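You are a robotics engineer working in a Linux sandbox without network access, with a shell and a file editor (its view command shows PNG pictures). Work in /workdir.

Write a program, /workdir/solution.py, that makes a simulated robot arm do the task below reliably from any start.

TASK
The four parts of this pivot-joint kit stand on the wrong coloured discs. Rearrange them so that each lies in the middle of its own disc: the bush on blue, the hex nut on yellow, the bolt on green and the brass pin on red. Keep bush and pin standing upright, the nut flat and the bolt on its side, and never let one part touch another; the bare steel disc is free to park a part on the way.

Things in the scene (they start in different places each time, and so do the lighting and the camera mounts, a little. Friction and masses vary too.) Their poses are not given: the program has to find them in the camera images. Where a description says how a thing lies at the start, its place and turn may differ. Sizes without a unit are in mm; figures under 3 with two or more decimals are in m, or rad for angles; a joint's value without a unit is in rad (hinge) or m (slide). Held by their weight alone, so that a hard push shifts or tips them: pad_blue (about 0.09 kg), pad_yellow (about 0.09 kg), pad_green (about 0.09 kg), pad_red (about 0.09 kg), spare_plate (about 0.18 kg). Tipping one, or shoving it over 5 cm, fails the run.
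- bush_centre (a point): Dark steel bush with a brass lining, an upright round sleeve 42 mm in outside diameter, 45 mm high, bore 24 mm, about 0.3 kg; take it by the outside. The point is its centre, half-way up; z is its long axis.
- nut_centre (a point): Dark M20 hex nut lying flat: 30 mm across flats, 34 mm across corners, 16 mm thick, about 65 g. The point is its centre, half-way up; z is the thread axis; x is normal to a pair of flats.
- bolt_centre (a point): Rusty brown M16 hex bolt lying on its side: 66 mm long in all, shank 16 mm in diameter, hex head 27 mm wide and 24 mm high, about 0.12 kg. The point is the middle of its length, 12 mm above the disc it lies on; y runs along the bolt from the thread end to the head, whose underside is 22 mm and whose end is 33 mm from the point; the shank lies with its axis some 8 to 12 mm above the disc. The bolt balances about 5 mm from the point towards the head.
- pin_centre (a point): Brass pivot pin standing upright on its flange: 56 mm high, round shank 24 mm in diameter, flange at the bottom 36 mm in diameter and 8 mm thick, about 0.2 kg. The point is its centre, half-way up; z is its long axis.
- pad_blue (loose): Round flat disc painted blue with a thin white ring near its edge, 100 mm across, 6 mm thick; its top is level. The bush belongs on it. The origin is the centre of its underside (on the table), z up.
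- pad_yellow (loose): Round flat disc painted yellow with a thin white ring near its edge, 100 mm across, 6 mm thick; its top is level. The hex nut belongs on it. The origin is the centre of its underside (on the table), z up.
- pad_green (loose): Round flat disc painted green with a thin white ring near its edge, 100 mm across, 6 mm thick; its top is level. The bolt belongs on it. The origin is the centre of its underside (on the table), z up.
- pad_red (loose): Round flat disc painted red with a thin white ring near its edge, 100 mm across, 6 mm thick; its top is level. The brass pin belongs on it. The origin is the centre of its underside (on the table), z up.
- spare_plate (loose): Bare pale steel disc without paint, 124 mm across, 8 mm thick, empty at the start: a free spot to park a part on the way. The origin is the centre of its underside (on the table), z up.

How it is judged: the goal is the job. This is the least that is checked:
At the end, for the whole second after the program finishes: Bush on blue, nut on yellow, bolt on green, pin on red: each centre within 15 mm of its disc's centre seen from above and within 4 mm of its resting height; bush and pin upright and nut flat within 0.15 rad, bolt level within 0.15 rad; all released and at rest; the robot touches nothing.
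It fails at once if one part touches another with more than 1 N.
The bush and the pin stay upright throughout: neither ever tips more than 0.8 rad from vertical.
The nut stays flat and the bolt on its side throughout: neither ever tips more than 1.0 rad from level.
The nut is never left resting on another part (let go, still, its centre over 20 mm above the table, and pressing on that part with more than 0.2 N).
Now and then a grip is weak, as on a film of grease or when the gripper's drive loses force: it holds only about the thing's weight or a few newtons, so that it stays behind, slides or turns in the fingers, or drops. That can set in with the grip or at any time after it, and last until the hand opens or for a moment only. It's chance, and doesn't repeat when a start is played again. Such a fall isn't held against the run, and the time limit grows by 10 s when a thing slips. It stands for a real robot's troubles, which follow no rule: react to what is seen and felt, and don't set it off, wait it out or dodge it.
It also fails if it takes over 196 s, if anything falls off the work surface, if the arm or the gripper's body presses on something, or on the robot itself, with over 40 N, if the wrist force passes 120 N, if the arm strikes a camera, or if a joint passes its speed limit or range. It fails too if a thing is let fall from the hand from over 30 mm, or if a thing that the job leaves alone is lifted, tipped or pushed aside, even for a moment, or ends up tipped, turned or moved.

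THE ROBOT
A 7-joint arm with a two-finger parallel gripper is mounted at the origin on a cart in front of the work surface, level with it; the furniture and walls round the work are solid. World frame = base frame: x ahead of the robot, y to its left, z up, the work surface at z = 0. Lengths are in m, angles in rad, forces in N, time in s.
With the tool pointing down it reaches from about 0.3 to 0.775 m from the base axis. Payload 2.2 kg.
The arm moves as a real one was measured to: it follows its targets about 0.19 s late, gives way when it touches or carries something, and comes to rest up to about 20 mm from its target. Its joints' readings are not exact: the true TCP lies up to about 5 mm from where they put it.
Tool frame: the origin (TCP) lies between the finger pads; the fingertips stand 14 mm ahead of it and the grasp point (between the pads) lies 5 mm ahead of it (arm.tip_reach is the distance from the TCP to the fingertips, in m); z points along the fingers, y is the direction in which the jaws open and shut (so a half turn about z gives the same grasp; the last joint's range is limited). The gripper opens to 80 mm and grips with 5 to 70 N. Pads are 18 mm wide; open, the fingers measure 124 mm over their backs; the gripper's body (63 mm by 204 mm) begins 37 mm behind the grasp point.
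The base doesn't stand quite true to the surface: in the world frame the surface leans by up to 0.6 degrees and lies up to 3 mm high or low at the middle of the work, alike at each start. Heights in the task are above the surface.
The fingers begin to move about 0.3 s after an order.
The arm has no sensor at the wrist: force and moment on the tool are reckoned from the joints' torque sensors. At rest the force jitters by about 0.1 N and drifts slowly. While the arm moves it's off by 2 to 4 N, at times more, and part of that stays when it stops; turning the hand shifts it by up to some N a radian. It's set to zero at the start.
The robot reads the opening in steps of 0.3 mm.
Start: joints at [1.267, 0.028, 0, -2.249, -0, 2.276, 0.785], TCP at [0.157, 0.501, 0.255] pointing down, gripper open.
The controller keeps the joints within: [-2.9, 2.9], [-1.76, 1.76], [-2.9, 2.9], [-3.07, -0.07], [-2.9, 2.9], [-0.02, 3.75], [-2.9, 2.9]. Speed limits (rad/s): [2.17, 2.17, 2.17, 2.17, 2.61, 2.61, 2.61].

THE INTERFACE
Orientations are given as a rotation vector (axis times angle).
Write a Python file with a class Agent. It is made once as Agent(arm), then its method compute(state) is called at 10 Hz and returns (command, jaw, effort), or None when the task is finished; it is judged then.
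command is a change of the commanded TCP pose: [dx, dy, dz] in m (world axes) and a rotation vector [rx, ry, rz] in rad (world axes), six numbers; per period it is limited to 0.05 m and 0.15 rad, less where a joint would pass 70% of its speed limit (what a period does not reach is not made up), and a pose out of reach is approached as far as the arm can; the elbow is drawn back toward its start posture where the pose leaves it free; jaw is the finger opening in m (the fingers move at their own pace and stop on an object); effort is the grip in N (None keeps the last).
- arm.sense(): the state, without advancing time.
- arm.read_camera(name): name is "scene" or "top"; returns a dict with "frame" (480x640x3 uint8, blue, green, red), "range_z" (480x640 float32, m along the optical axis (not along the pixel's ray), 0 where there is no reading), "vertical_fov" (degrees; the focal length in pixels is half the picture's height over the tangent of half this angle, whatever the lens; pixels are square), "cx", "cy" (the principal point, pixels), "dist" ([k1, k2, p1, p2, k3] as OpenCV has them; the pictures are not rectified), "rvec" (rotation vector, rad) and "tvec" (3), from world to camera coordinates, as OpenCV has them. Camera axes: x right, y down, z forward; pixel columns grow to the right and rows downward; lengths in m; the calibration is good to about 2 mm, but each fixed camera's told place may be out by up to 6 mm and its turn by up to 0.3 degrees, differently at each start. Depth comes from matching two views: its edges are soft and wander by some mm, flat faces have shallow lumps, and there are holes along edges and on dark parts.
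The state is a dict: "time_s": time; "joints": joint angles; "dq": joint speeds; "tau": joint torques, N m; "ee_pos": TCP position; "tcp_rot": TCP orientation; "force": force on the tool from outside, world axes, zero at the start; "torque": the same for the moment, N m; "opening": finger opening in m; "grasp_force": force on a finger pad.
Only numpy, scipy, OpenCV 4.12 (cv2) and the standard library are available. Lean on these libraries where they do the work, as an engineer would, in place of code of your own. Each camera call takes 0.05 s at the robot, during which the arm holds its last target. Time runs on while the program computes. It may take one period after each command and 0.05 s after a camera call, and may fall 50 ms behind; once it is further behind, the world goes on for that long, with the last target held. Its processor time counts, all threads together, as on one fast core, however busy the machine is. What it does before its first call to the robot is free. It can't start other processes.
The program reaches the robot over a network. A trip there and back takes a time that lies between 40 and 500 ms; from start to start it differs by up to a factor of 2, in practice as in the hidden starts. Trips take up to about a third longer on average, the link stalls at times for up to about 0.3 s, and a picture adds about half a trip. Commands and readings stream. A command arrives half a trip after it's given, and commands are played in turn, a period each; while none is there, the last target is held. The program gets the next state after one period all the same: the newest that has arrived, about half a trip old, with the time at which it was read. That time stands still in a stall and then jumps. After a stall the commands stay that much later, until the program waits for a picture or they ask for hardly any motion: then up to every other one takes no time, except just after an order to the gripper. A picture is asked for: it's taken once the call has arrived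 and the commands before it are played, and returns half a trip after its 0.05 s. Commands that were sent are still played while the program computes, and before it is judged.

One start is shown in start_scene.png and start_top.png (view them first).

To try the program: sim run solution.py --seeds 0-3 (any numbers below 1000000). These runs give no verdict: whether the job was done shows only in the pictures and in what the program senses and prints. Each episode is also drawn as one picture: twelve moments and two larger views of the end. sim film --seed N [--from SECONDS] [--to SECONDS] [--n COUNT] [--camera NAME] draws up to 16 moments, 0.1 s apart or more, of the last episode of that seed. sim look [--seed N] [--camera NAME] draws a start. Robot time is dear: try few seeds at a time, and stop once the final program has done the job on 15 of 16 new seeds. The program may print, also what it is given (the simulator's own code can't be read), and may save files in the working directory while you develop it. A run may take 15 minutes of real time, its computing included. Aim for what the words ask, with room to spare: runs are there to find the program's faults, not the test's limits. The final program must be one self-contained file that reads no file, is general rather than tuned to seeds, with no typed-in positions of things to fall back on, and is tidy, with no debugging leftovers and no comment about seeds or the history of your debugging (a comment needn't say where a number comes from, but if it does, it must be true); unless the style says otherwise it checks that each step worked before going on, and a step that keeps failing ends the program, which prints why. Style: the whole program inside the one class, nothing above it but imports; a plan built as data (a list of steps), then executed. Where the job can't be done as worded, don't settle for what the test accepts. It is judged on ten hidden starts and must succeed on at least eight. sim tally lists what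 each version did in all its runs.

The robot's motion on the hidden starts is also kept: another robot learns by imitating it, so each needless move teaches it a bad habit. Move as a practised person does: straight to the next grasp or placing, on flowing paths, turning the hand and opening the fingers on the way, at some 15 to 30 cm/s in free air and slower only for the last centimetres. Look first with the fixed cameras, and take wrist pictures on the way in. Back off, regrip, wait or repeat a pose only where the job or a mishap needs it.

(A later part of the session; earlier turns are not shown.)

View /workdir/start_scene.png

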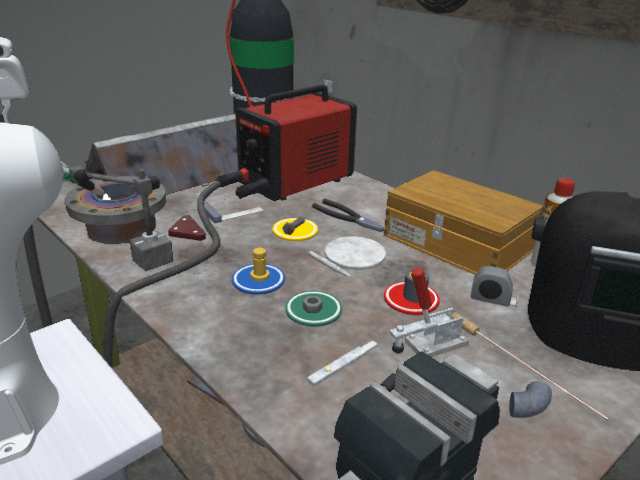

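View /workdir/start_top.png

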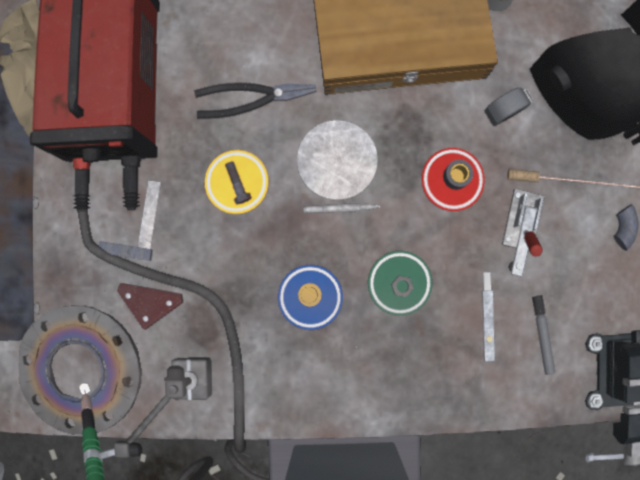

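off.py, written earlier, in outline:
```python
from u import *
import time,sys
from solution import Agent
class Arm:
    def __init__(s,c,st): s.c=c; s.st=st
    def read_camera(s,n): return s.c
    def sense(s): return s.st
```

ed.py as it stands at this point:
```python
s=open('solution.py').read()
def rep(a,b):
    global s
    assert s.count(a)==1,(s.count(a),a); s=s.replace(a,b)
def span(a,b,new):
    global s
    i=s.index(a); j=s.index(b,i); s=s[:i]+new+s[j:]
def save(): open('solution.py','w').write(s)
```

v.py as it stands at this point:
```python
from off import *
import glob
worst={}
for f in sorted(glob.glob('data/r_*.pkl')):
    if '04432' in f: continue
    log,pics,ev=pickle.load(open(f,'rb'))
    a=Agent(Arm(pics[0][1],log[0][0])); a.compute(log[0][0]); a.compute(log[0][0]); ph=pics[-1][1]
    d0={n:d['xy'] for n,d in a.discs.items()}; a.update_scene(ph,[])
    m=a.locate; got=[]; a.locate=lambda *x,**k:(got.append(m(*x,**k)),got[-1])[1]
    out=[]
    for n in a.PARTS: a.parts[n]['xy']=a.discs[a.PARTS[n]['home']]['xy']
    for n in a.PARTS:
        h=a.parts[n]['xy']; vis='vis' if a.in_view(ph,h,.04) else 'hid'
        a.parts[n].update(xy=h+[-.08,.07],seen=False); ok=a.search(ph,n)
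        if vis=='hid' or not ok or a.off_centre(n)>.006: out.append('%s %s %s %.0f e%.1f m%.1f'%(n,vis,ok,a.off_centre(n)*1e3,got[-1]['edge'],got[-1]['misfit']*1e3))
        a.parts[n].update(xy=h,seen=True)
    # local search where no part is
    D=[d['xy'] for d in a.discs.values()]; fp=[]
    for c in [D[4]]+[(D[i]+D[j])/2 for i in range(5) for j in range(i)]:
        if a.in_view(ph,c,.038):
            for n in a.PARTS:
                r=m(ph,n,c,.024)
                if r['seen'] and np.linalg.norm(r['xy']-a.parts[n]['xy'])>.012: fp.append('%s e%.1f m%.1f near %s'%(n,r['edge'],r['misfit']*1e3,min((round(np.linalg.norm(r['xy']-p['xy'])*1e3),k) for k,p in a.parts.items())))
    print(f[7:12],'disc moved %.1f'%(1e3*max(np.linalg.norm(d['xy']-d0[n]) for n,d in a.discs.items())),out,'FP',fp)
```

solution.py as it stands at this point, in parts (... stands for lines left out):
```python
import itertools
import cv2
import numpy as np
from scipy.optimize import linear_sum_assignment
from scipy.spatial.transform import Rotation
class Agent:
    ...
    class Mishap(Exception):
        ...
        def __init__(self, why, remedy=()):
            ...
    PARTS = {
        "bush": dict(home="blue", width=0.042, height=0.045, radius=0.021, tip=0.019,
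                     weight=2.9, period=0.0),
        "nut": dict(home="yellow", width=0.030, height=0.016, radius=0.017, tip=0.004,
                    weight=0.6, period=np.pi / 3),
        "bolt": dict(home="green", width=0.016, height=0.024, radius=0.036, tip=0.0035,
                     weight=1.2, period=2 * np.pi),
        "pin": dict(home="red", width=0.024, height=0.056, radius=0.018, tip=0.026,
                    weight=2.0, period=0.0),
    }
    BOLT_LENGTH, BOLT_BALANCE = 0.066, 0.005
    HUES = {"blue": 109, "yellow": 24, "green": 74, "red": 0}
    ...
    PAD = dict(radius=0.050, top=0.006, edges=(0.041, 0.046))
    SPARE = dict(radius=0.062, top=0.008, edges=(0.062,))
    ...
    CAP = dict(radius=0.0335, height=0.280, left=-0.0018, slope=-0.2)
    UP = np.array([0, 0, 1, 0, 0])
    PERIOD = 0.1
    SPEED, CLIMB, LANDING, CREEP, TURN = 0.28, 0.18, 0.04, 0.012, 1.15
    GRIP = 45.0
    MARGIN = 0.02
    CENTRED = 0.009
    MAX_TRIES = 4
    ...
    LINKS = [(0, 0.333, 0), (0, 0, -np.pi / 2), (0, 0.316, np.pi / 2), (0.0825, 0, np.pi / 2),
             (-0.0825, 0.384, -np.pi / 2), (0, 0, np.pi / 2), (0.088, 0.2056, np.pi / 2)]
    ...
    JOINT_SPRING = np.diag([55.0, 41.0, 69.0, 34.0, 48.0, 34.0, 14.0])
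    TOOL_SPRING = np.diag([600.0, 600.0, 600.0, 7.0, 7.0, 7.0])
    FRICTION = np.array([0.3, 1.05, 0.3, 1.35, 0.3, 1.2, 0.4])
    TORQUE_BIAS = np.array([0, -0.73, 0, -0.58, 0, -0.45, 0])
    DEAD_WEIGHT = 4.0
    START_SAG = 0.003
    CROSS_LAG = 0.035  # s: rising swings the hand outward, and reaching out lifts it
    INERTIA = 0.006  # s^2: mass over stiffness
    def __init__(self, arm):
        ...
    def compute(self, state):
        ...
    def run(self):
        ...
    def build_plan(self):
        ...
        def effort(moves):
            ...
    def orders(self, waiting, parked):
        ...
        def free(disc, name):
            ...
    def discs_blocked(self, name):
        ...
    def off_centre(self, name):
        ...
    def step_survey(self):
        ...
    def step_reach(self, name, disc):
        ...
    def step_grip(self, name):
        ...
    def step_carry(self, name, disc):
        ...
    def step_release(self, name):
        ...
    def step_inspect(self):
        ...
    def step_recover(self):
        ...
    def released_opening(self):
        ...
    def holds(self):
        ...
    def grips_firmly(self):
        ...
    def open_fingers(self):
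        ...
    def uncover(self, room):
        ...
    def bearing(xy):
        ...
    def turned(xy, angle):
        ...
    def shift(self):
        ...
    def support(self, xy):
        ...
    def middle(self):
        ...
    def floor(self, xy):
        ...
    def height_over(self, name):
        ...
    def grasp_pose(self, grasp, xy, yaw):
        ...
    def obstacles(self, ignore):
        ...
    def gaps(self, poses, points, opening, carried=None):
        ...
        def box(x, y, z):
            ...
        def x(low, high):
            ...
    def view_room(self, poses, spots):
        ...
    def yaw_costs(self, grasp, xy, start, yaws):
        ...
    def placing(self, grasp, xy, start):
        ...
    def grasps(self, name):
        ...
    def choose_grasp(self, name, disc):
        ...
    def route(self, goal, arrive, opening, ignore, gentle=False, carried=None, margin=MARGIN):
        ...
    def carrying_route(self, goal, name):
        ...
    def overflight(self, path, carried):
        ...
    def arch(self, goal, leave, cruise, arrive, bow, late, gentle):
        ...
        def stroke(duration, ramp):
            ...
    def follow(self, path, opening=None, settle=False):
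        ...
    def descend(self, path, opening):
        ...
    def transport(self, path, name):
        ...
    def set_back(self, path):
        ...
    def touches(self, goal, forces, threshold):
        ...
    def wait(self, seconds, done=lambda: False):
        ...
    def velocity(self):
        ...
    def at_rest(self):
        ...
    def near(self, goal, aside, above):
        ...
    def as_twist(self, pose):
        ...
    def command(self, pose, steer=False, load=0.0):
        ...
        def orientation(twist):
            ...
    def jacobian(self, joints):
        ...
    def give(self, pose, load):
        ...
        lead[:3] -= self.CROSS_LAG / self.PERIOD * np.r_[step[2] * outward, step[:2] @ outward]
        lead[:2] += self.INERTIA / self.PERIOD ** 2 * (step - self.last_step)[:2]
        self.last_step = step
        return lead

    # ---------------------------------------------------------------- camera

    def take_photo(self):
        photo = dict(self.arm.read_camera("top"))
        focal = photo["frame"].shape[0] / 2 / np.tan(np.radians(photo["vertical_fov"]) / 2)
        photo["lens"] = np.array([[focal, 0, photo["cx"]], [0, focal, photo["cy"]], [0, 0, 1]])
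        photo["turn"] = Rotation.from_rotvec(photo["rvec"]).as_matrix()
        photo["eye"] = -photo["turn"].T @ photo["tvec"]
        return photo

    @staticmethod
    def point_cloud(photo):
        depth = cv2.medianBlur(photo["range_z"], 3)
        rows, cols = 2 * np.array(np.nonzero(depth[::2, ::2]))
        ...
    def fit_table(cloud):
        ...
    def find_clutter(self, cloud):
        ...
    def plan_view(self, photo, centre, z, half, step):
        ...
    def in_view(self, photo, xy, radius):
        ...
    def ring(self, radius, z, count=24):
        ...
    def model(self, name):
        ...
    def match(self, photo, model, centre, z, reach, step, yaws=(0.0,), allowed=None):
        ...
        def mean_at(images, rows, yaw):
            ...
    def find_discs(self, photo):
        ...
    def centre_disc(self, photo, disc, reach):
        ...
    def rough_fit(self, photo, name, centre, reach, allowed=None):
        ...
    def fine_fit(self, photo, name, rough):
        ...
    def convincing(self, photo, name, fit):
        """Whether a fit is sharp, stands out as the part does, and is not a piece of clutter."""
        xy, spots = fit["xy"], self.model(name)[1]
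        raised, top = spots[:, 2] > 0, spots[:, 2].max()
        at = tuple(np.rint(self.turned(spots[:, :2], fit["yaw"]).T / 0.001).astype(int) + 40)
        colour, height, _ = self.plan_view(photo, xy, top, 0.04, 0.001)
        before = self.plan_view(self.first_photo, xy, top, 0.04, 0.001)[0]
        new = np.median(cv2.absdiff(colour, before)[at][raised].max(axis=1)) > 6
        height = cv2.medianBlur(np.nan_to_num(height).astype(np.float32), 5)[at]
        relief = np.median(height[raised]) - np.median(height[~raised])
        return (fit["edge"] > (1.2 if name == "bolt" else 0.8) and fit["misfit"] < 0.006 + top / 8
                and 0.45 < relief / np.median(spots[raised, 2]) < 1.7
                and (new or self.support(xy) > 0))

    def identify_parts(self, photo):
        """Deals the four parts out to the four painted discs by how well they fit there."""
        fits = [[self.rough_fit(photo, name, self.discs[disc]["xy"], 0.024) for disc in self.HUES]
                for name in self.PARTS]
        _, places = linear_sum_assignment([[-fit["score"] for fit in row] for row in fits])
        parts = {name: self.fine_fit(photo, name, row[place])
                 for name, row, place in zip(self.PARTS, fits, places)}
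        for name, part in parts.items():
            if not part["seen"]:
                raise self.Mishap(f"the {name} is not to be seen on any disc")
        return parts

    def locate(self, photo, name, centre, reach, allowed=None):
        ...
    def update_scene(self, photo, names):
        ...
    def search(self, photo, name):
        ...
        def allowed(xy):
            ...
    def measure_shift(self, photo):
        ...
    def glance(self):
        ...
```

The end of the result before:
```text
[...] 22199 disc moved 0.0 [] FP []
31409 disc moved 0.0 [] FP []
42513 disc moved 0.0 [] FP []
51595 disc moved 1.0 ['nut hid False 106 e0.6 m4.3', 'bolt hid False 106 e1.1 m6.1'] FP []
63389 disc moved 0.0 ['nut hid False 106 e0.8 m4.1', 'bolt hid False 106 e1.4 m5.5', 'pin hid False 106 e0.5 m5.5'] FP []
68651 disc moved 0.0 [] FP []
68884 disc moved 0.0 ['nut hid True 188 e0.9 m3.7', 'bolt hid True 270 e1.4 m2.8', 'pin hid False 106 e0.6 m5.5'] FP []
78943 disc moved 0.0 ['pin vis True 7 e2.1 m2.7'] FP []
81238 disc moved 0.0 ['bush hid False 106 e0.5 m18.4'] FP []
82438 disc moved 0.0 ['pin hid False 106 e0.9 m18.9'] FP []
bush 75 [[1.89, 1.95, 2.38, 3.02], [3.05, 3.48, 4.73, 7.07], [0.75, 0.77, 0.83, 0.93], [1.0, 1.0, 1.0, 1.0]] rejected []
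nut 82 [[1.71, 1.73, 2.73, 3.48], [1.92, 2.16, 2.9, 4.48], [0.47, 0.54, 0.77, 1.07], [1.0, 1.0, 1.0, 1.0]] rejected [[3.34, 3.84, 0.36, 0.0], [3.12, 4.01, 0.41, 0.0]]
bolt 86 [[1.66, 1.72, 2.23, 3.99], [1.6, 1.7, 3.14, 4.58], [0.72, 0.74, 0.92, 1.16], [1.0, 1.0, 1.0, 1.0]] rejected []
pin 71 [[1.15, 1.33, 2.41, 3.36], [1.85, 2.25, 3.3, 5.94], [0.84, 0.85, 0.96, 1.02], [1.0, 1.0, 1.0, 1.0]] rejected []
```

```bash
cd /workdir; cat > x.py <<'E'
from off import *
import glob
for f in sorted(glob.glob('data/r_*.pkl')):
    log,pics,ev=pickle.load(open(f,'rb')); print(f,[round(float(np.median(p['frame']/(pics[0][1]['frame']+1e-3))),2) for s,p in pics])
E
python3 x.py
```

```text
data/r_03636.pkl [1.0, 0.9, 0.93, 0.94, 0.98, 0.91, 0.97, 0.9, 0.9, 0.92]
data/r_04432.pkl [1.0, 0.9, 0.95, 0.99, 0.99, 0.99, 0.99, 0.99, 0.99, 0.99]
data/r_15051.pkl [1.0, 0.95, 0.94, 0.97, 1.0, 0.98, 0.93, 0.93, 1.01, 0.96]
data/r_22199.pkl [1.0, 0.94, 0.96, 0.99, 0.94, 0.99, 0.98, 1.0]
data/r_31409.pkl [1.0, 0.96, 0.92, 0.95, 0.93, 0.97, 0.95, 0.99]
data/r_42513.pkl [1.0, 0.95, 0.9, 0.92, 0.89, 0.98, 0.92, 0.99]
data/r_51595.pkl [1.0, 0.92, 0.99, 0.98, 1.0, 0.94, 0.99, 0.98, 0.93, 0.97, 0.97, 0.96]
data/r_63389.pkl [1.0, 0.96, 0.91, 0.96, 0.9, 0.96, 0.93, 0.91, 0.96, 0.91]
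data/r_68651.pkl [1.0, 0.97, 0.93, 0.94, 0.93, 0.94, 0.99, 0.97]
data/r_68884.pkl [1.0, 0.95, 0.97, 0.9, 0.91, 0.9, 0.9, 0.9, 0.88]
data/r_78943.pkl [1.0, 0.97, 0.89, 0.92, 0.92, 0.96, 0.92, 0.99]
data/r_81238.pkl [1.0, 0.97, 0.94, 0.97, 0.99, 0.93, 0.93, 0.99, 0.98]
data/r_82438.pkl [1.0, 0.97, 0.98, 0.94, 0.93, 0.95, 0.95]
```

```bash
cd /workdir; python3 - <<'E'
from ed import *
rep('''    def take_photo(self):
        photo = dict(self.arm.read_camera("top"))
''','''    def take_photo(self):
        """A picture from the top camera, brought to the exposure of the first one."""
        photo = dict(self.arm.read_camera("top"))
        if self.first_photo:
            first, now = (p["frame"][::8, ::8] + 1.0 for p in (self.first_photo, photo))
            photo["frame"] = cv2.convertScaleAbs(photo["frame"], alpha=np.median(first / now))
''')
span('''        return (fit["edge"] > (1.2''','    def identify_parts','''        relief /= np.median(spots[raised, 2])
        sharp = fit["edge"] > (1.2 if name == "bolt" else 0.8)
        solid = fit["misfit"] < 0.006 + top / 8 and (0.45 < relief < 1.7 or fit["edge"] > 1.5)
        return sharp and solid and (new or self.support(xy) > 0)

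''')
save()
E
sed -i 's/ph=pics\[-1\]\[1\]$/a.arm=Arm(pics[-1][1],None); ph=a.take_photo()/' v.py; OMP_NUM_THREADS=1 python3 v.py; awk 'length>100{print FILENAME": "FNR}' solution.py; wc -l solution.py; sed -n 1,300p solution.py
```

```bash
cd /workdir; sed -n '/--- paths/,/--- camera/p' solution.py
```

```text
03636 disc moved 0.0 ['nut hid False 106 e0.7 m3.5', 'pin hid False 106 e0.8 m21.1'] FP []
15051 disc moved 0.0 ['nut hid False 106 e1.0 m7.2'] FP []
22199 disc moved 0.0 [] FP []
31409 disc moved 0.0 [] FP []
42513 disc moved 0.0 [] FP []
51595 disc moved 1.0 ['nut hid False 106 e0.6 m4.3', 'bolt hid False 106 e1.1 m6.1'] FP []
63389 disc moved 0.0 ['nut hid False 106 e0.6 m6.3', 'bolt hid False 106 e0.6 m4.5', 'pin hid True 7 e2.2 m4.0'] FP []
68651 disc moved 0.0 [] FP []
68884 disc moved 0.0 ['nut hid False 106 e0.6 m5.4', 'bolt hid False 106 e0.8 m6.1', 'pin hid False 106 e0.6 m18.8'] FP []
78943 disc moved 0.0 ['pin vis True 7 e2.1 m2.7'] FP []
81238 disc moved 0.0 ['bush hid False 106 e0.5 m18.4'] FP []
82438 disc moved 0.0 ['pin hid False 106 e0.9 m18.9'] FP []
919 solution.py
import itertools

import cv2
import numpy as np
from scipy.optimize import linear_sum_assignment
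from scipy.spatial.transform import Rotation


class Agent:
    """Sorts the four parts of the pivot-joint kit onto their own discs.

    The top camera gives the discs, the parts and the clutter. From these a plan, a list
    of steps, is built and then executed. Each step checks its result; after a mishap the
    robot looks again and plans anew. Places are kept as the camera sees them; the shift
    between camera and arm is measured on the round cap on top of the wrist.
    A hand pose is [x, y, z, yaw, lean]: the tool points down, but for a lean about the
    line on which the jaws move, which makes room beside tall clutter.
    """

    class Mishap(Exception):
        """A step did not work. remedy: steps that put it right without a new look."""

        def __init__(self, why, remedy=()):
            super().__init__(why)
            self.remedy = list(remedy)

    # width: between the jaws; radius: of the footprint; tip: fingertip height over the
    # part's underside when gripped; period: the turn after which it looks the same.
    PARTS = {
        "bush": dict(home="blue", width=0.042, height=0.045, radius=0.021, tip=0.019,
                     weight=2.9, period=0.0),
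        "nut": dict(home="yellow", width=0.030, height=0.016, radius=0.017, tip=0.004,
                    weight=0.6, period=np.pi / 3),
        "bolt": dict(home="green", width=0.016, height=0.024, radius=0.036, tip=0.0035,
                     weight=1.2, period=2 * np.pi),
        "pin": dict(home="red", width=0.024, height=0.056, radius=0.018, tip=0.026,
                    weight=2.0, period=0.0),
    }
    BOLT_LENGTH, BOLT_BALANCE = 0.066, 0.005
    HUES = {"blue": 109, "yellow": 24, "green": 74, "red": 0}
    # edges: radii of the circles that show best (a pad's white ring, the steel disc's rim).
    PAD = dict(radius=0.050, top=0.006, edges=(0.041, 0.046))
    SPARE = dict(radius=0.062, top=0.008, edges=(0.062,))
    # The wrist's cap as the camera shows it: height over the TCP, place left of the tool axis.
    CAP = dict(radius=0.0335, height=0.280, left=-0.0018, slope=-0.2)

    UP = np.array([0, 0, 1, 0, 0])
    PERIOD = 0.1
    SPEED, CLIMB, LANDING, CREEP, TURN = 0.28, 0.18, 0.04, 0.012, 1.15
    GRIP = 45.0
    MARGIN = 0.02
    CENTRED = 0.009
    MAX_TRIES = 4

    # Per joint: link length, offset and twist (modified Denavit-Hartenberg).
    LINKS = [(0, 0.333, 0), (0, 0, -np.pi / 2), (0, 0.316, np.pi / 2), (0.0825, 0, np.pi / 2),
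             (-0.0825, 0.384, -np.pi / 2), (0, 0, np.pi / 2), (0.088, 0.2056, np.pi / 2)]
    # The arm as springs with dry friction.
    JOINT_SPRING = np.diag([55.0, 41.0, 69.0, 34.0, 48.0, 34.0, 14.0])
    TOOL_SPRING = np.diag([600.0, 600.0, 600.0, 7.0, 7.0, 7.0])
    FRICTION = np.array([0.3, 1.05, 0.3, 1.35, 0.3, 1.2, 0.4])
    TORQUE_BIAS = np.array([0, -0.73, 0, -0.58, 0, -0.45, 0])
    DEAD_WEIGHT = 4.0
    START_SAG = 0.003
    CROSS_LAG = 0.035  # s: rising swings the hand outward, and reaching out lifts it
    INERTIA = 0.006  # s^2: mass over stiffness

    def __init__(self, arm):
        cv2.setNumThreads(1)
        self.arm = arm
        self.state = None
        self.discs, self.parts = {}, {}
        self.first_photo = self.table = self.clutter = None
        self.shifts = []
        self.pose = self.target = None
        self.last_step = np.zeros(5)
        self.trim = np.zeros(3)
        self.sliding = np.zeros(7)
        self.jaw = 0.08
        self.handled = self.grasp = None
        self.balked = []
        self.commands = self.run()

    def compute(self, state):
        self.state = state
        return next(self.commands, None)

    # ---------------------------------------------------------------- plan

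    def run(self):
        """Executes the plan. A mishap is met with its remedy, or else with a fresh look."""
        ahead = Rotation.from_rotvec(self.state["tcp_rot"]).apply([1, 0, 0])
        self.pose = np.r_[self.state["ee_pos"], self.bearing(ahead), 0.0]
        self.target = self.as_twist(self.pose + self.START_SAG * self.UP)
        plan, failures = [("survey",)], []
        while plan:
            step = plan.pop(0)
            try:
                plan += (yield from getattr(self, "step_" + step[0])(*step[1:])) or []
            except self.Mishap as mishap:
                print(f"{self.state['time_s']:.1f} s, {' '.join(step)}: {mishap}")
                failures.append(step)
                if failures.count(step) >= self.MAX_TRIES:
                    print(f"Giving up: '{' '.join(step)}' failed {self.MAX_TRIES} times.")
                    return
                look = ("recover",) if self.parts else ("survey",)
                plan = mishap.remedy + plan if mishap.remedy else [look]
        print(f"Done after {self.state['time_s']:.1f} s; seen off centre:",
              ", ".join(f"{n} {1e3 * self.off_centre(n):.1f} mm" for n in self.PARTS))

    def build_plan(self):
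        """The steps that finish the job in the fewest moves, by the shortest way.

        While the camera's shift is unknown, it does not begin right beside tall clutter.
        """
        def effort(moves):
            where = {name: part["xy"] for name, part in self.parts.items()}
            way = [self.pose[:2]]
            for name, disc in moves:
                way += [where[name], self.discs[disc]["xy"]]
                where[name] = way[-1]
            length = np.linalg.norm(np.diff(way, axis=0), axis=1).sum()
            if moves and not self.shifts:
                tall = self.clutter[self.clutter[:, 2] > 0.08, :2]
                length += 10 * (0.125 - np.linalg.norm(tall - way[1], axis=1).min(initial=0.125))
            return len(moves), length

        waiting = {n: self.discs_blocked(n) for n in self.PARTS
                   if self.off_centre(n) > self.CENTRED}
        moves = min(self.orders(waiting, set()), key=effort, default=None)
        if moves is None:
            raise self.Mishap("no disc is free to move a part to")
        plan = []
        for name, disc in moves:
            plan += [("reach", name, disc), ("grip", name), ("carry", name, disc),
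                     ("release", name)]
        return plan + [("inspect",)] if plan else []

    def orders(self, waiting, parked):
        """Yields each workable list of (part, disc); waiting: the discs each part blocks."""
        def free(disc, name):
            return all(disc not in discs for other, discs in waiting.items() if other != name)

        if not waiting:
            yield []
        ready = [n for n in waiting if free(self.PARTS[n]["home"], n)]
        for name in ready:
            for rest in self.orders({n: d for n, d in waiting.items() if n != name}, parked):
                yield [(name, self.PARTS[name]["home"])] + rest
        for name in waiting:
            if not ready and name not in parked and free("spare", name):
                for rest in self.orders({**waiting, name: {"spare"}}, parked | {name}):
                    yield [(name, "spare")] + rest

    def discs_blocked(self, name):
        room = self.PARTS[name]["radius"] + 0.06
        return {key for key, disc in self.discs.items()
                if np.linalg.norm(disc["xy"] - self.parts[name]["xy"]) < room}

    def off_centre(self, name):
        return np.linalg.norm(self.parts[name]["xy"] - self.discs[self.PARTS[name]["home"]]["xy"])

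    # ---------------------------------------------------------------- steps

    def step_survey(self):
        """Finds table, discs, parts and clutter, and returns the plan."""
        yield self.command(self.pose)
        photo = self.first_photo = self.take_photo()
        cloud = self.point_cloud(photo)
        self.table = self.fit_table(cloud)
        self.discs = self.find_discs(photo)
        self.clutter = self.find_clutter(cloud)
        self.parts = self.identify_parts(photo)
        return self.build_plan()

    def step_reach(self, name, disc):
        """Brings the open fingers down around a part.

        The first time, and for a grasp with little room, it takes aim just above the part.
        """
        self.grasp = grasp = self.choose_grasp(name, disc)
        xy, opening = self.parts[name]["xy"], grasp["opening"]
        ignore = {name, self.handled}
        above = self.height_over(name) + 0.015
        if not self.shifts or opening - grasp["width"] < 0.02:
            hover = self.grasp_pose(grasp, xy, grasp["yaw"])
            hover[2] = above + 0.01
            margin = self.MARGIN if self.shifts else 0.055
            path = self.route(hover, above + 0.02, opening, ignore, margin=margin)
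            yield from self.descend(path, opening)
            if not self.measure_shift(self.take_photo()):
                raise self.Mishap("the camera does not find the wrist")
        goal = self.grasp_pose(grasp, xy, grasp["yaw"])
        path = self.route(goal, above, opening, ignore, gentle=True)
        try:
            yield from self.descend(path, opening)
        finally:
            self.handled = name

    def step_grip(self, name):
        """Shuts the fingers, and uses the time they take for a look at the other parts."""
        self.jaw = 0.0
        yield self.command(self.pose)
        self.glance()
        self.parts[name]["seen"] = False
        firm = yield from self.wait(1.8, self.grips_firmly)
        holds = self.holds()
        if not (firm and holds):
            found = f"{1e3 * self.state['opening']:.0f} mm, {self.state['grasp_force']:.0f} N"
            yield from self.open_fingers()
            raise self.Mishap(f"no proper grip ({found})", [("grip", name)] if holds else [])

    def step_carry(self, name, disc):
        """Carries a part low, around the others, and lowers it until it stands on a disc."""
        part, xy, start, grasp = self.parts[name], self.discs[disc]["xy"], self.pose, self.grasp
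        goal = self.grasp_pose(grasp, xy, self.placing(grasp, xy, start)[1])
        # The jaws centre the part; a miss along the pads or in height stays in the grasp.
        miss = self.state["ee_pos"] - self.grasp_pose(grasp, part["xy"], start[3])[:3]
        goal[:3] += np.r_[self.turned(self.turned(miss, -start[3]) * [1, 0], goal[3]), miss[2]]
        path = self.carrying_route(goal, name)
        outcome = yield from self.transport(path, name)
        if outcome == "weak":
            back = self.arch(start, 0.0, self.pose[2], start[2] + 0.015, 0.0, 0.0, True)
            if (yield from self.set_back(back)):
                raise self.Mishap("the grip went weak, so the part was set back",
                                  [("grip", name), ("carry", name, disc)])
        if outcome == "down" and not self.near(goal, 0.015, 0.025):
            self.balked.append(goal)
            yield from self.set_back(self.carrying_route(start, name))
            raise self.Mishap("the hand was held up over the disc, so the part was set back")
        if outcome != "down":
            if not self.near(start, 0.02, np.inf):
                part["xy"] = self.state["ee_pos"][:2] + self.shift()
            raise self.Mishap("the part slipped from the fingers")
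        part.update(xy=xy, yaw=goal[3] - grasp["across"])

    def step_release(self, name):
        """Opens the fingers, and uses the time they take for a look at the other parts."""
        self.jaw = self.released_opening()
        yield self.command(self.pose)
        self.glance()
        if not (yield from self.open_fingers()):
            raise self.Mishap("the fingers did not open")

    def step_inspect(self):
        """Takes the hand away and checks that every part lies in the middle of its disc."""
        yield from self.uncover(0.045)
        self.update_scene(self.take_photo(), list(self.PARTS))
        for name, part in self.parts.items():
            if not part["seen"] or self.off_centre(name) > self.CENTRED:
                raise self.Mishap(f"the {name} is not seen in the middle of its disc")

    def step_recover(self):
        """Finds the parts again, from a second viewpoint if need be, and returns a new plan."""
        if self.handled:
            self.parts[self.handled]["seen"] = False
        for room in (0.06, 0.16):
            yield from self.uncover(room)
            photo = self.take_photo()
            self.update_scene(photo, list(self.PARTS))
            missing = [name for name, part in self.parts.items()
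                       if not part["seen"] and not self.search(photo, name)]
            if not missing:
                return self.build_plan()
        raise self.Mishap(f"the {missing[0]} is out of sight or has fallen over")

    # ---------------------------------------------------------------- hand

    def released_opening(self):
        return min(0.08, self.grasp["width"] + 0.026)

    def holds(self):
        return -0.006 < self.state["opening"] - self.grasp["width"] < 0.012

    def grips_firmly(self):
        return self.state["grasp_force"] > 0.6 * self.GRIP

    def open_fingers(self):
        self.jaw = self.released_opening()
        free = min(self.state["opening"], self.jaw - 0.01) + 0.003
        return (yield from self.wait(2.0, lambda: self.state["opening"] > free))

    def uncover(self, room):
        """Goes to the nearest pose that leaves the camera a view of the unseen parts."""
        spots = [part["xy"] for part in self.parts.values() if not part["seen"]]
        twist = self.pose[3] - self.bearing(self.pose)
        poses = np.array([[r * np.cos(a), r * np.sin(a), z, a + twist, 0]
                          for r in np.arange(0.34, 0.71, 0.03)
                          for a in np.arange(-0.8, 0.81, 0.05) for z in (0.135, 0.29)])
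        hidden = np.maximum(room - self.view_room(poses, spots), 0)
        cost = np.linalg.norm(poses[:, :3] - self.pose[:3], axis=1) + 20 * hidden
        cost += 0.3 * abs(poses[:, 1])
        points = self.obstacles(set())
        goal = next(pose for pose in poses[np.argsort(cost)]
                    if self.gaps(pose[None], points, 0.08).min() > 0.045)
        path = self.route(goal, goal[2], 0.08, {self.handled})
        yield from self.follow(path, self.jaw or self.grasp["opening"])
        yield from self.wait(0.2)

    # ---------------------------------------------------------------- geometry
```

```text
    # ---------------------------------------------------------------- paths

    def route(self, goal, arrive, opening, ignore, gentle=False, carried=None, margin=MARGIN):
        """The most direct arch to goal that keeps clear of everything.

        The hand rises straight until it is clear of the part last handled, and comes
        straight down from the height arrive. No part is carried over another.
        """
        start = self.pose
        leave = self.height_over(self.handled) + 0.002 if self.handled else start[2]
        lowest = max(start[2], goal[2])
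        if np.linalg.norm(goal[:2] - start[:2]) > 0.03 or self.handled:
            lowest = max(lowest, leave + 0.015 * bool(self.handled), arrive + 0.02 * gentle)
        points = self.obstacles(ignore)
        line = np.linspace(start[:2], goal[:2], 6)[:, None]
        points = points[np.linalg.norm(points[:, :2] - line, axis=2).min(axis=0) < 0.28]
        at_ends = self.gaps(np.array([start, goal]), points, opening, carried).min(axis=0)
        needed = np.minimum(at_ends - 0.003, margin)
        shapes = sorted((lift + 0.7 * abs(bow) + 0.1 * late, lift, bow, late)
                        for lift in np.arange(0, 0.19, 0.015)
                        for bow in np.arange(-4, 5) * 0.025 for late in (0, 0.4, 0.9))
        best, least = None, 0.6
        for cost, lift, bow, late in shapes:
            if cost >= least:
                break
            path = self.arch(goal, leave, lowest + lift, arrive, bow, late, gentle)
            cost += 3 * self.overflight(path, carried) if carried else 0.0
            if cost < least:
                cost += 25 * (needed - self.gaps(path, points, opening, carried)).max(initial=0)
            if cost < least:
                best, least = path, cost
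        if best is None:
            raise self.Mishap("there is no clear way")
        return best

    def carrying_route(self, goal, name):
        return self.route(goal, goal[2] + 0.02, self.grasp["width"], {name}, True, name)

    def overflight(self, path, carried):
        """By how much a carried part comes too near the others, seen from above."""
        lack = 0.0
        for name, part in self.parts.items():
            if name != carried:
                apart = np.linalg.norm(path[:, :2] + self.shift() - part["xy"], axis=1)
                room = self.PARTS[name]["radius"] + self.PARTS[carried]["radius"] + 0.02
                lack = max(lack, min(room, apart[0], apart[-1]) - apart.min())
        return lack

    def arch(self, goal, leave, cruise, arrive, bow, late, gentle):
        """Poses, one a period, of a rise, a crossing and a descent that flow into each other."""
        fine = 5
        tick = self.PERIOD / fine

        def stroke(duration, ramp):
            speed = np.convolve(np.ones(1 + int(duration / tick)),
                                np.sin(np.linspace(0, np.pi, int(ramp / tick))))
            return np.cumsum(speed) / speed.sum()

        start = self.pose
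        way = goal - start
        length = np.linalg.norm(way[:2])
        rise, fall = cruise - start[2], cruise - goal[2]
        last = min(0.012, fall) * gentle
        up = stroke(rise / self.CLIMB, 0.4)
        across = stroke(max(np.hypot(length, 2.5 * bow) / self.SPEED, abs(way[3]) / self.TURN),
                        0.6 if length > 0.03 else 0.3)
        down = stroke((fall - last) / self.CLIMB, 0.5)
        land = stroke(last / self.LANDING, 0.2)
        t_across = np.searchsorted(start[2] + rise * up, leave) + late / tick * (rise > 0.08)
        t_down = t_across + len(across) - np.searchsorted((fall - last) * down, cruise - arrive)
        t_down = max(t_down + late / tick, 0.7 * len(up) * (rise > 0))
        t_land = t_down + len(down) - 0.3 / tick
        end = max(len(up), t_across + len(across),
                  (fall > 0) * max(t_down + len(down), t_land + len(land)))
        times = np.arange(fine, end + fine, fine)
        up, across, down, land = (
            np.interp(times - begin, np.arange(len(share)), share)
            for begin, share in ((0, up), (t_across, across), (t_down, down), (t_land, land)))
        path = start + across[:, None] * way
        side = self.turned([0, bow], self.bearing(way))
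        path[:, :2] += np.outer(4 * across * (1 - across), side)
        path[:, 2] = start[2] + rise * up - (fall - last) * down - last * land
        return path

    # ---------------------------------------------------------------- control

    def follow(self, path, opening=None, settle=False):
        """Plays a path with the empty hand; stops if it comes down on something."""
        goal, forces = path[-1], []
        clear = self.height_over(self.handled) - 0.015 if self.handled else 0.0
        self.handled = None
        for count, pose in enumerate(list(path) + [goal] * 15 * settle):
            if opening and pose[2] > clear:
                self.jaw = opening
            if count >= len(path) and self.near(goal, 0.004, 0.004):
                return
            if settle and self.touches(goal, forces, 5.0):
                self.pose = np.r_[goal[:2], self.state["ee_pos"][2], goal[3:]]
                return
            forces.append(self.state["force"][2])
            yield self.command(pose, steer=count > len(path) and self.at_rest())

    def descend(self, path, opening):
        """Follows a path that ends downward, and makes sure that the hand got there."""
        yield from self.follow(path, opening, settle=True)
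        if not self.near(path[-1], 0.006, 0.006):
            self.balked.append(path[-1])
            raise self.Mishap("the hand did not get down to the part")

    def transport(self, path, name):
        """Plays a path with a part in hand, then lowers it on until it is felt to stand.

        A part that slides up between the fingers gives no push, so the depth is limited.
        Returns "down", "lost", or "weak" if the grip fades at the outset.
        """
        goal, forces, step = path[-1], [], np.zeros(5)
        creep = goal - np.outer(np.arange(1, 21) * self.CREEP * self.PERIOD, self.UP)
        for count, pose in enumerate(np.vstack([path[:-1], creep])):
            outset = count < len(path) / 2 and np.linalg.norm(pose[:2] - path[0, :2]) < 0.04
            if not self.holds() or outset and not self.grips_firmly():
                for share in (0.5, 0.2):
                    yield self.command(self.pose + share * step * (1 - self.UP))
                return "weak" if self.holds() else "lost"
            due = count > len(path) / 2 and self.near(goal, 0.015, 0.004)
            too_deep = due and self.near(goal, 0.015, -0.005)
            if too_deep or self.touches(goal, forces, 2.5 if due else 6.0):
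                break
            if not due:
                forces.append(self.state["force"][2])
            step = pose - self.pose
            yield self.command(pose, load=self.PARTS[name]["weight"])
        self.pose = np.r_[goal[:2], self.state["ee_pos"][2], goal[3:]]
        return "down"

    def set_back(self, path):
        """Returns a part to where it was taken and lets go; tells whether it was still held."""
        for pose in path:
            if not self.holds():
                return False
            yield self.command(pose)
        yield from self.wait(0.8, lambda: self.at_rest() and self.near(path[-1], 0.006, 0.004))
        return self.holds() and (yield from self.open_fingers())

    def touches(self, goal, forces, threshold):
        """Whether the hand, on its way down to goal, is held up and pushed more than of late."""
        landing = self.near(goal, 0.015, 0.12) and self.pose[2] < self.state["ee_pos"][2]
        pushed = forces and self.state["force"][2] > np.median(forces[-10:]) + threshold
        return landing and pushed and self.velocity()[2] > -0.02

    def wait(self, seconds, done=lambda: False):
        """Holds the pose until done() or for so long; returns done()."""
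        for _ in range(round(seconds / self.PERIOD)):
            if done():
                break
            yield self.command(self.pose)
        return done()

    def velocity(self):
        return self.jacobian(self.state["joints"])[:3] @ self.state["dq"]

    def at_rest(self):
        return np.linalg.norm(self.velocity()) < 0.008

    def near(self, goal, aside, above):
        off = self.state["ee_pos"] - goal[:3]
        return np.linalg.norm(off[:2]) < aside and off[2] < above

    def as_twist(self, pose):
        return np.r_[pose[:3], self.turned([0, pose[4]], pose[3]), pose[3]]

    def command(self, pose, steer=False, load=0.0):
        """The command that takes the hand to pose; steer trims out the error left at rest."""
        def orientation(twist):
            return Rotation.from_rotvec(twist[3:] * [1, 1, 0]) * Rotation.from_euler("z", twist[5])

        if steer:
            self.trim = (self.trim + 0.15 * (pose[:3] - self.state["ee_pos"])).clip(-0.015, 0.015)
        self.trim = self.trim * np.exp(-np.linalg.norm(pose[:3] - self.pose[:3]) / 0.2)
        change = self.as_twist(pose + np.r_[self.trim, 0, 0]) - self.target
        change += self.give(pose, load)
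        change /= max(1, np.linalg.norm(change[:3]) / 0.045, np.linalg.norm(change[3:]) / 0.14)
        turn = orientation(self.target + change) * orientation(self.target).inv()
        self.pose, self.target = pose, self.target + change
        return np.r_[change[:3], turn.as_rotvec()], self.jaw, self.GRIP

    def jacobian(self, joints):
        frame, axes, origins = np.eye(4), [], []
        for (a, d, twist), angle in zip(self.LINKS, joints):
            c, s, ct, st = np.cos(angle), np.sin(angle), np.cos(twist), np.sin(twist)
            frame = frame @ [[c, -s, 0, a], [s * ct, c * ct, -st, -st * d],
                             [s * st, c * st, ct, ct * d], [0, 0, 0, 1]]
            axes.append(frame[:3, 2])
            origins.append(frame[:3, 3])
        return np.hstack([np.cross(axes, origins[-1] - np.array(origins)), axes]).T

    def give(self, pose, load):
        """How far the target must lead the hand, bound for pose, against friction and load."""
        joints, step = self.state["joints"], pose - self.pose
        way = np.r_[pose[:3] - self.state["ee_pos"], 0, 0, 0]
        jacobian = self.jacobian(joints + np.linalg.pinv(self.jacobian(joints)) @ way)
        turns = np.linalg.pinv(jacobian) @ (self.as_twist(pose) - self.as_twist(self.pose))
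        self.sliding = (self.sliding + (turns / 0.008).clip(-1, 1)).clip(-1, 1)
        torque = (self.FRICTION * self.sliding + self.TORQUE_BIAS
                  + jacobian[2] * (self.DEAD_WEIGHT + load))
        spring = self.JOINT_SPRING + jacobian.T @ self.TOOL_SPRING @ jacobian
        lead = jacobian @ np.linalg.solve(spring, torque)
        outward = pose[:2] / np.linalg.norm(pose[:2])
        lead[:3] -= self.CROSS_LAG / self.PERIOD * np.r_[step[2] * outward, step[:2] @ outward]
        lead[:2] += self.INERTIA / self.PERIOD ** 2 * (step - self.last_step)[:2]
        self.last_step = step
        return lead

    # ---------------------------------------------------------------- camera
```

```bash
cd /workdir; python3 - <<'E'
from ed import *
rep('''            self.parts[self.handled]["seen"] = False
''','''            self.parts[self.handled]["seen"] = False
        if self.jaw == 0.0 and self.holds():
            yield from self.open_fingers()
''')
rep('No part is carried over another.','A part goes around the others, not over\n        them, wherever there is room.')
rep('''        """Plays a path with the empty hand; stops if it comes down on something."""''','''        """Plays a path with the empty hand, setting the fingers on the way.

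        settle: waits for the hand to arrive, and stops if it comes down on something.
        """''')
save()
E
sim run solution.py --seeds 100-103; sim run solution.py --seeds 104-107
```

```text
seed 100: ran (40.75 s, 0.2 s of it while the program computed)
  peaks (forces smoothed over 0.04 s; joint_speed as a share of its limit): {'wrist_N': 9.51, 'joint_speed': 0.37}
  printed:
    Done after 38.9 s; seen off centre: bush 1.7 mm, nut 0.6 mm, bolt 2.6 mm, pin 0.6 mm
seed 101: ran (48.78 s, 0.18 s of it while the program computed)
  peaks (forces smoothed over 0.04 s; joint_speed as a share of its limit): {'wrist_N': 9.45, 'joint_speed': 0.43}
  printed:
    Done after 47.0 s; seen off centre: bush 0.0 mm, nut 1.7 mm, bolt 0.8 mm, pin 2.8 mm
seed 102: ran (45.59 s, 0.37 s of it while the program computed)
  peaks (forces smoothed over 0.04 s; joint_speed as a share of its limit): {'wrist_N': 8.86, 'joint_speed': 0.48}
  printed:
    Done after 43.5 s; seen off centre: bush 3.1 mm, nut 2.8 mm, bolt 3.9 mm, pin 1.5 mm
seed 103: ran (52.27 s, 0.12 s of it while the program computed)
  peaks (forces smoothed over 0.04 s; joint_speed as a share of its limit): {'wrist_N': 13.55, 'joint_speed': 0.39}
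  printed:
    Done after 50.3 s; seen off centre: bush 3.0 mm, nut 2.1 mm, bolt 0.6 mm, pin 3.6 mm
seed 100 drawn, picture: /workdir/pics/film_30_100.png
seed 101 drawn, picture: /workdir/pics/film_30_101.png
seed 102 drawn, picture: /workdir/pics/film_30_102.png
seed 103 drawn, picture: /workdir/pics/film_30_103.png
4 run
seed 104: ran (39.09 s, 0.23 s of it while the program computed)
  peaks (forces smoothed over 0.04 s; joint_speed as a share of its limit): {'wrist_N': 8.53, 'joint_speed': 0.51}
  printed:
    Done after 37.3 s; seen off centre: bush 3.4 mm, nut 2.1 mm, bolt 1.5 mm, pin 2.8 mm
seed 105: ran (61.14 s, 0.28 s of it while the program computed)
  peaks (forces smoothed over 0.04 s; joint_speed as a share of its limit): {'wrist_N': 10.08, 'joint_speed': 0.46}
  printed:
    24.8 s, carry nut yellow: the grip went weak, so the part was set back
    34.6 s, carry pin spare: the grip went weak, so the part was set back
    37.8 s, carry pin spare: the grip went weak, so the part was set back
    Done after 59.3 s; seen off centre: bush 4.2 mm, nut 2.1 mm, bolt 1.9 mm, pin 1.3 mm
seed 106: ran (52.8 s, 0.25 s of it while the program computed)
  peaks (forces smoothed over 0.04 s; joint_speed as a share of its limit): {'wrist_N': 8.22, 'joint_speed': 0.48}
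  printed:
    38.2 s, carry pin red: the grip went weak, so the part was set back
    Done after 51.1 s; seen off centre: bush 2.0 mm, nut 0.9 mm, bolt 1.1 mm, pin 2.2 mm
seed 107: ran (49.88 s, 0.28 s of it while the program computed)
  peaks (forces smoothed over 0.04 s; joint_speed as a share of its limit): {'wrist_N': 7.85, 'joint_speed': 0.47}
  printed:
    Done after 48.0 s; seen off centre: bush 2.6 mm, nut 2.2 mm, bolt 3.7 mm, pin 0.9 mm
seed 104 drawn, picture: /workdir/pics/film_34_104.png
seed 105 drawn, picture: /workdir/pics/film_34_105.png
seed 106 drawn, picture: /workdir/pics/film_34_106.png
seed 107 drawn, picture: /workdir/pics/film_34_107.png
4 run
```

```bash
cd /workdir; sim run solution.py --seeds 108-111; sim run solution.py --seeds 112-115; sim tally
python3 - <<'E'
import cv2,glob,numpy as np
T=[]
for k in range(100,116):
    im=cv2.imread(glob.glob('pics/film_*_%d.png'%k)[0])
    t=np.hstack([im[775:1025,150:460],im[835:1035,790:1060].repeat(5,0)[::4].repeat(5,1)[:,::4]]).copy(); cv2.putText(t,str(k),(3,18),0,.6,(255,255,255),2); T.append(t)
T+= [T[0]*0]*2
cv2.imwrite('b.png',np.vstack([np.hstack(T[i:i+3]) for i in range(0,18,3)]))
E
```

View /workdir/b.png

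```text
seed 108: ran (49.57 s, 0.22 s of it while the program computed)
  peaks (forces smoothed over 0.04 s; joint_speed as a share of its limit): {'wrist_N': 8.02, 'joint_speed': 0.5}
  printed:
    9.4 s, carry pin spare: the grip went weak, so the part was set back
    41.3 s, carry pin red: the grip went weak, so the part was set back
    Done after 47.8 s; seen off centre: bush 2.1 mm, nut 1.1 mm, bolt 1.9 mm, pin 1.6 mm
seed 109: ran (41.98 s, 0.21 s of it while the program computed)
  peaks (forces smoothed over 0.04 s; joint_speed as a share of its limit): {'wrist_N': 12.25, 'joint_speed': 0.49}
  printed:
    Done after 40.1 s; seen off centre: bush 1.7 mm, nut 1.6 mm, bolt 1.7 mm, pin 1.6 mm
seed 110: ran (48.59 s, 0.16 s of it while the program computed)
  peaks (forces smoothed over 0.04 s; joint_speed as a share of its limit): {'wrist_N': 9.48, 'joint_speed': 0.46}
  printed:
    30.0 s, grip pin: no proper grip (24 mm, 4 N)
    40.0 s, carry bush blue: the grip went weak, so the part was set back
    Done after 46.6 s; seen off centre: bush 1.1 mm, nut 1.7 mm, bolt 1.3 mm, pin 1.1 mm
seed 111: ran (53.93 s, 0.21 s of it while the program computed)
  peaks (forces smoothed over 0.04 s; joint_speed as a share of its limit): {'wrist_N': 10.86, 'joint_speed': 0.41}
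  printed:
    8.7 s, carry pin spare: the grip went weak, so the part was set back
    Done after 52.0 s; seen off centre: bush 1.6 mm, nut 1.3 mm, bolt 0.6 mm, pin 1.5 mm
seed 108 drawn, picture: /workdir/pics/film_38_108.png
seed 109 drawn, picture: /workdir/pics/film_38_109.png
seed 110 drawn, picture: /workdir/pics/film_38_110.png
seed 111 drawn, picture: /workdir/pics/film_38_111.png
4 run
seed 112: ran (41.18 s, 0.2 s of it while the program computed)
  peaks (forces smoothed over 0.04 s; joint_speed as a share of its limit): {'wrist_N': 13.26, 'joint_speed': 0.49}
  printed:
    Done after 39.3 s; seen off centre: bush 1.7 mm, nut 3.4 mm, bolt 2.8 mm, pin 3.4 mm
seed 113: ran (40.93 s, 0.22 s of it while the program computed)
  peaks (forces smoothed over 0.04 s; joint_speed as a share of its limit): {'wrist_N': 8.5, 'joint_speed': 0.51}
  printed:
    Done after 39.2 s; seen off centre: bush 1.8 mm, nut 3.0 mm, bolt 4.0 mm, pin 1.3 mm
seed 114: ran (44.45 s, 0.21 s of it while the program computed)
  peaks (forces smoothed over 0.04 s; joint_speed as a share of its limit): {'wrist_N': 9.25, 'joint_speed': 0.51}
  printed:
    15.2 s, carry pin red: the grip went weak, so the part was set back
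    Done after 42.7 s; seen off centre: bush 0.6 mm, nut 1.1 mm, bolt 3.9 mm, pin 1.6 mm
seed 115: ran (51.81 s, 0.19 s of it while the program computed)
  peaks (forces smoothed over 0.04 s; joint_speed as a share of its limit): {'wrist_N': 14.23, 'joint_speed': 0.45}
  printed:
    Done after 49.9 s; seen off centre: bush 2.2 mm, nut 2.8 mm, bolt 3.1 mm, pin 4.0 mm
seed 112 drawn, picture: /workdir/pics/film_42_112.png
seed 113 drawn, picture: /workdir/pics/film_42_113.png
seed 114 drawn, picture: /workdir/pics/film_42_114.png
seed 115 drawn, picture: /workdir/pics/film_42_115.png
4 run
version 1, cap.py: 8 runs, on seeds 0-7; peak wrist force 0 N, highest fall 0 mm, largest shift of a thing to be left alone 0 mm
version 2, sysid.py: 1 runs, on seeds 3; peak wrist force 1 N, highest fall 0 mm, largest shift of a thing to be left alone 0 mm
version 3, dev.py: 2 runs, on seeds 1-2; peak wrist force 23 N, highest fall 0 mm, largest shift of a thing to be left alone 0 mm
version 4, dev.py: 2 runs, on seeds 1-2; peak wrist force 10 N, highest fall 0 mm, largest shift of a thing to be left alone 0 mm
version 5, dev.py: 2 runs, on seeds 0-1; peak wrist force 8 N, highest fall 0 mm, largest shift of a thing to be left alone 0 mm
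version 6, dev.py: 4 runs, on seeds 3-6; peak wrist force 10 N, highest fall 0 mm, largest shift of a thing to be left alone 0 mm
version 7, devf.py: 2 runs, on seeds 7-8; peak wrist force 13 N, highest fall 1 mm, largest shift of a thing to be left alone 6 mm
version 8, devf.py: 2 runs, on seeds 9-10; peak wrist force 36 N, highest fall 2 mm, largest shift of a thing to be left alone 0 mm
version 9, dev.py: 3 runs, on seeds 10-12; peak wrist force 10 N, highest fall 0 mm, largest shift of a thing to be left alone 0 mm
version 10, solution.py as it stands: 16 runs, on seeds 100-115; peak wrist force 14 N, highest fall 0 mm, largest shift of a thing to be left alone 0 mm
```

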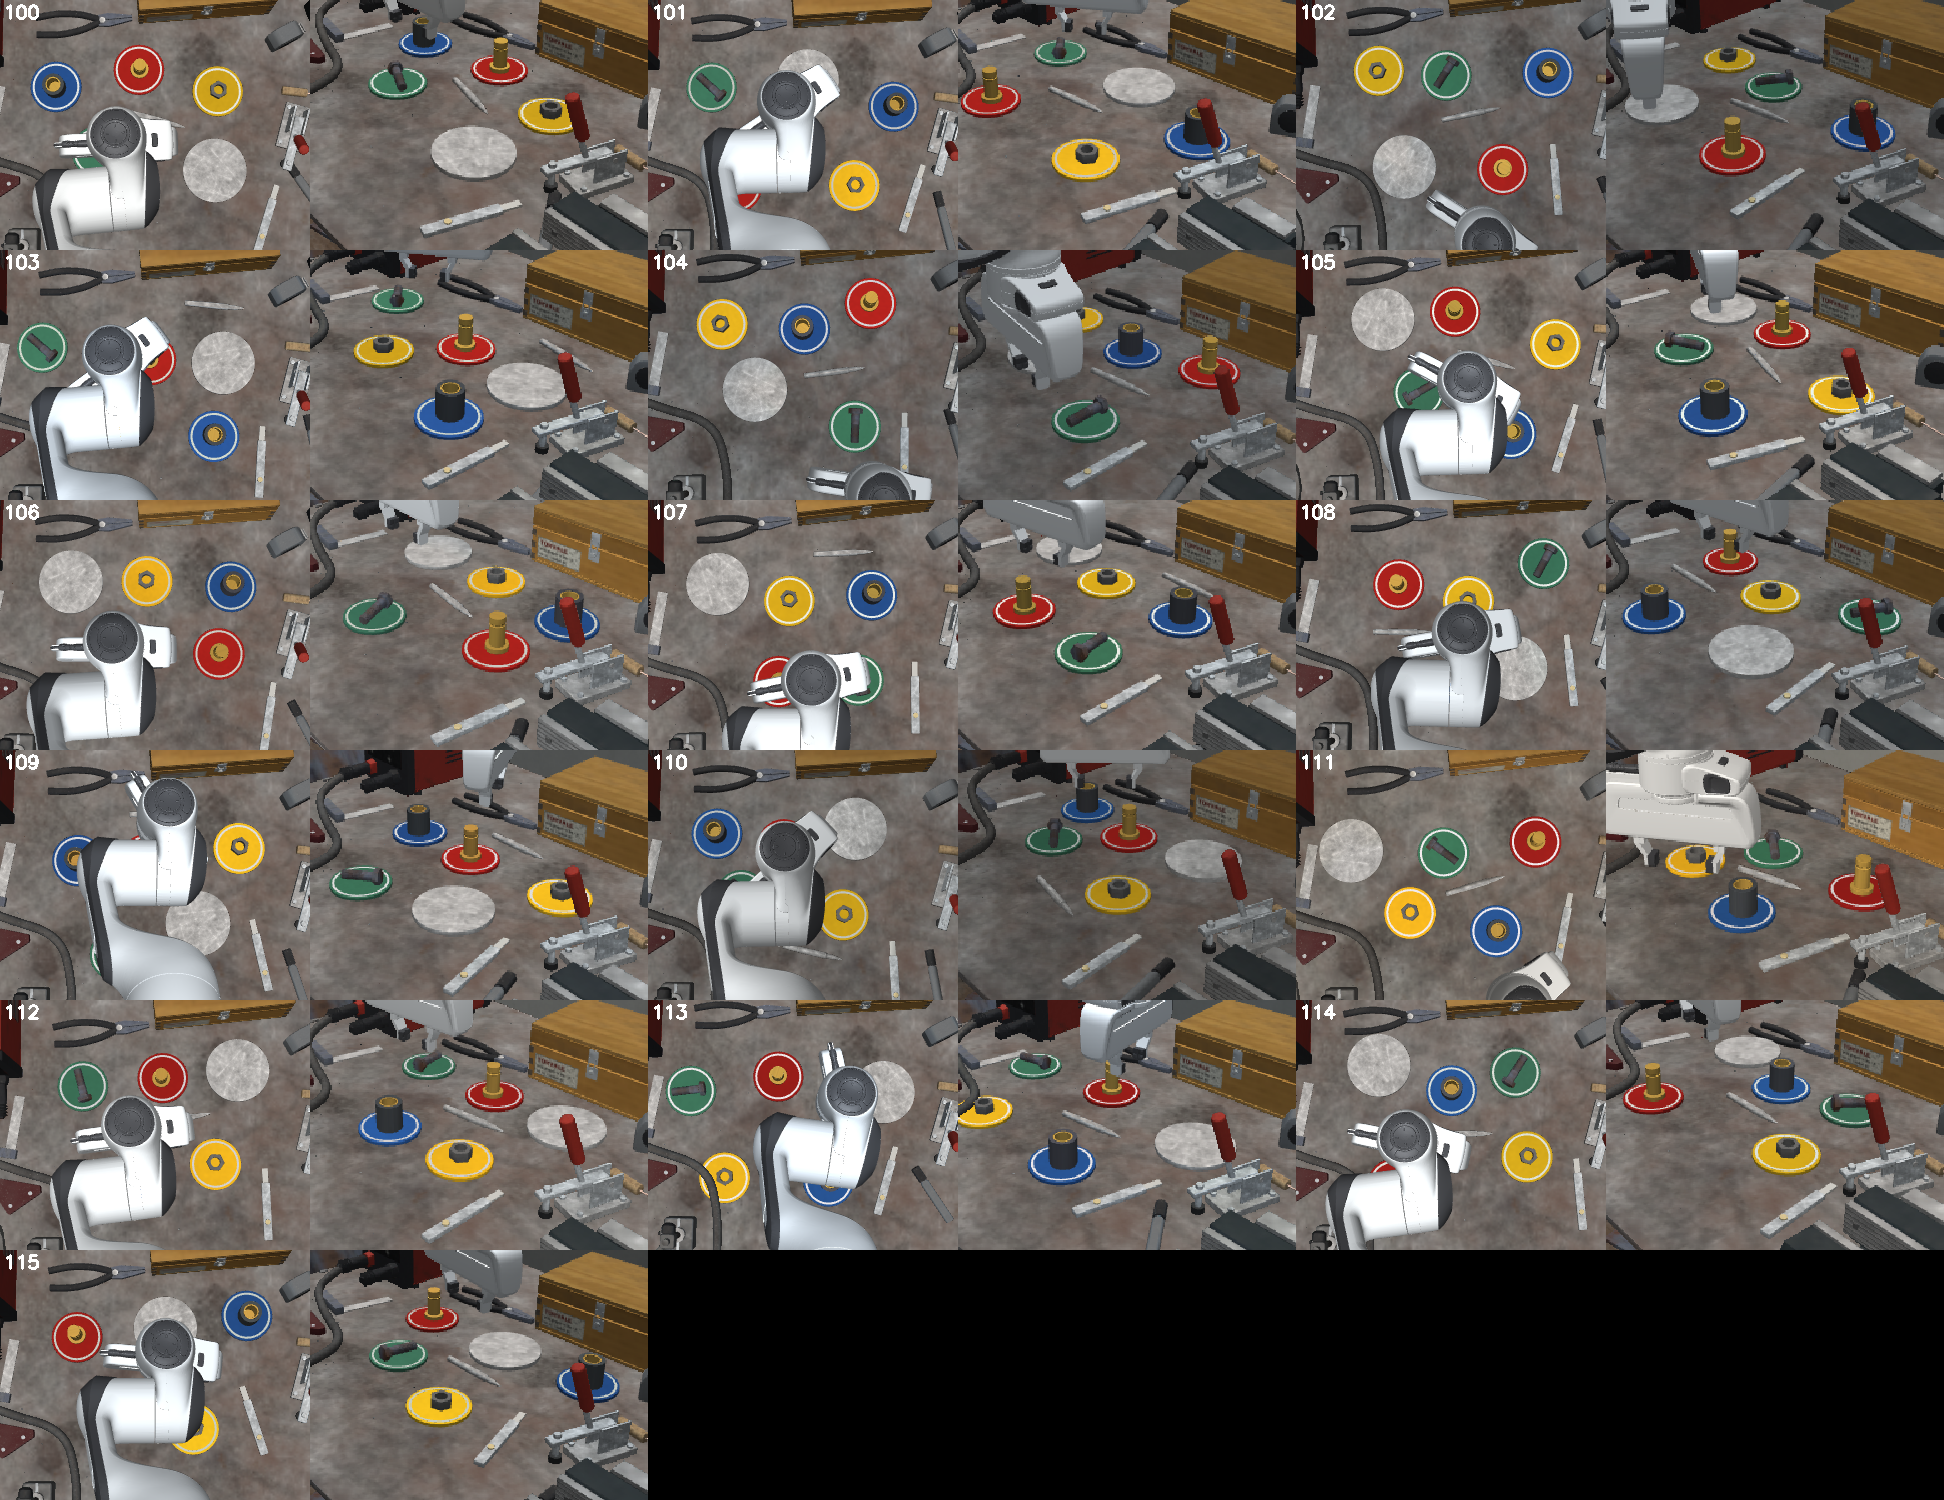

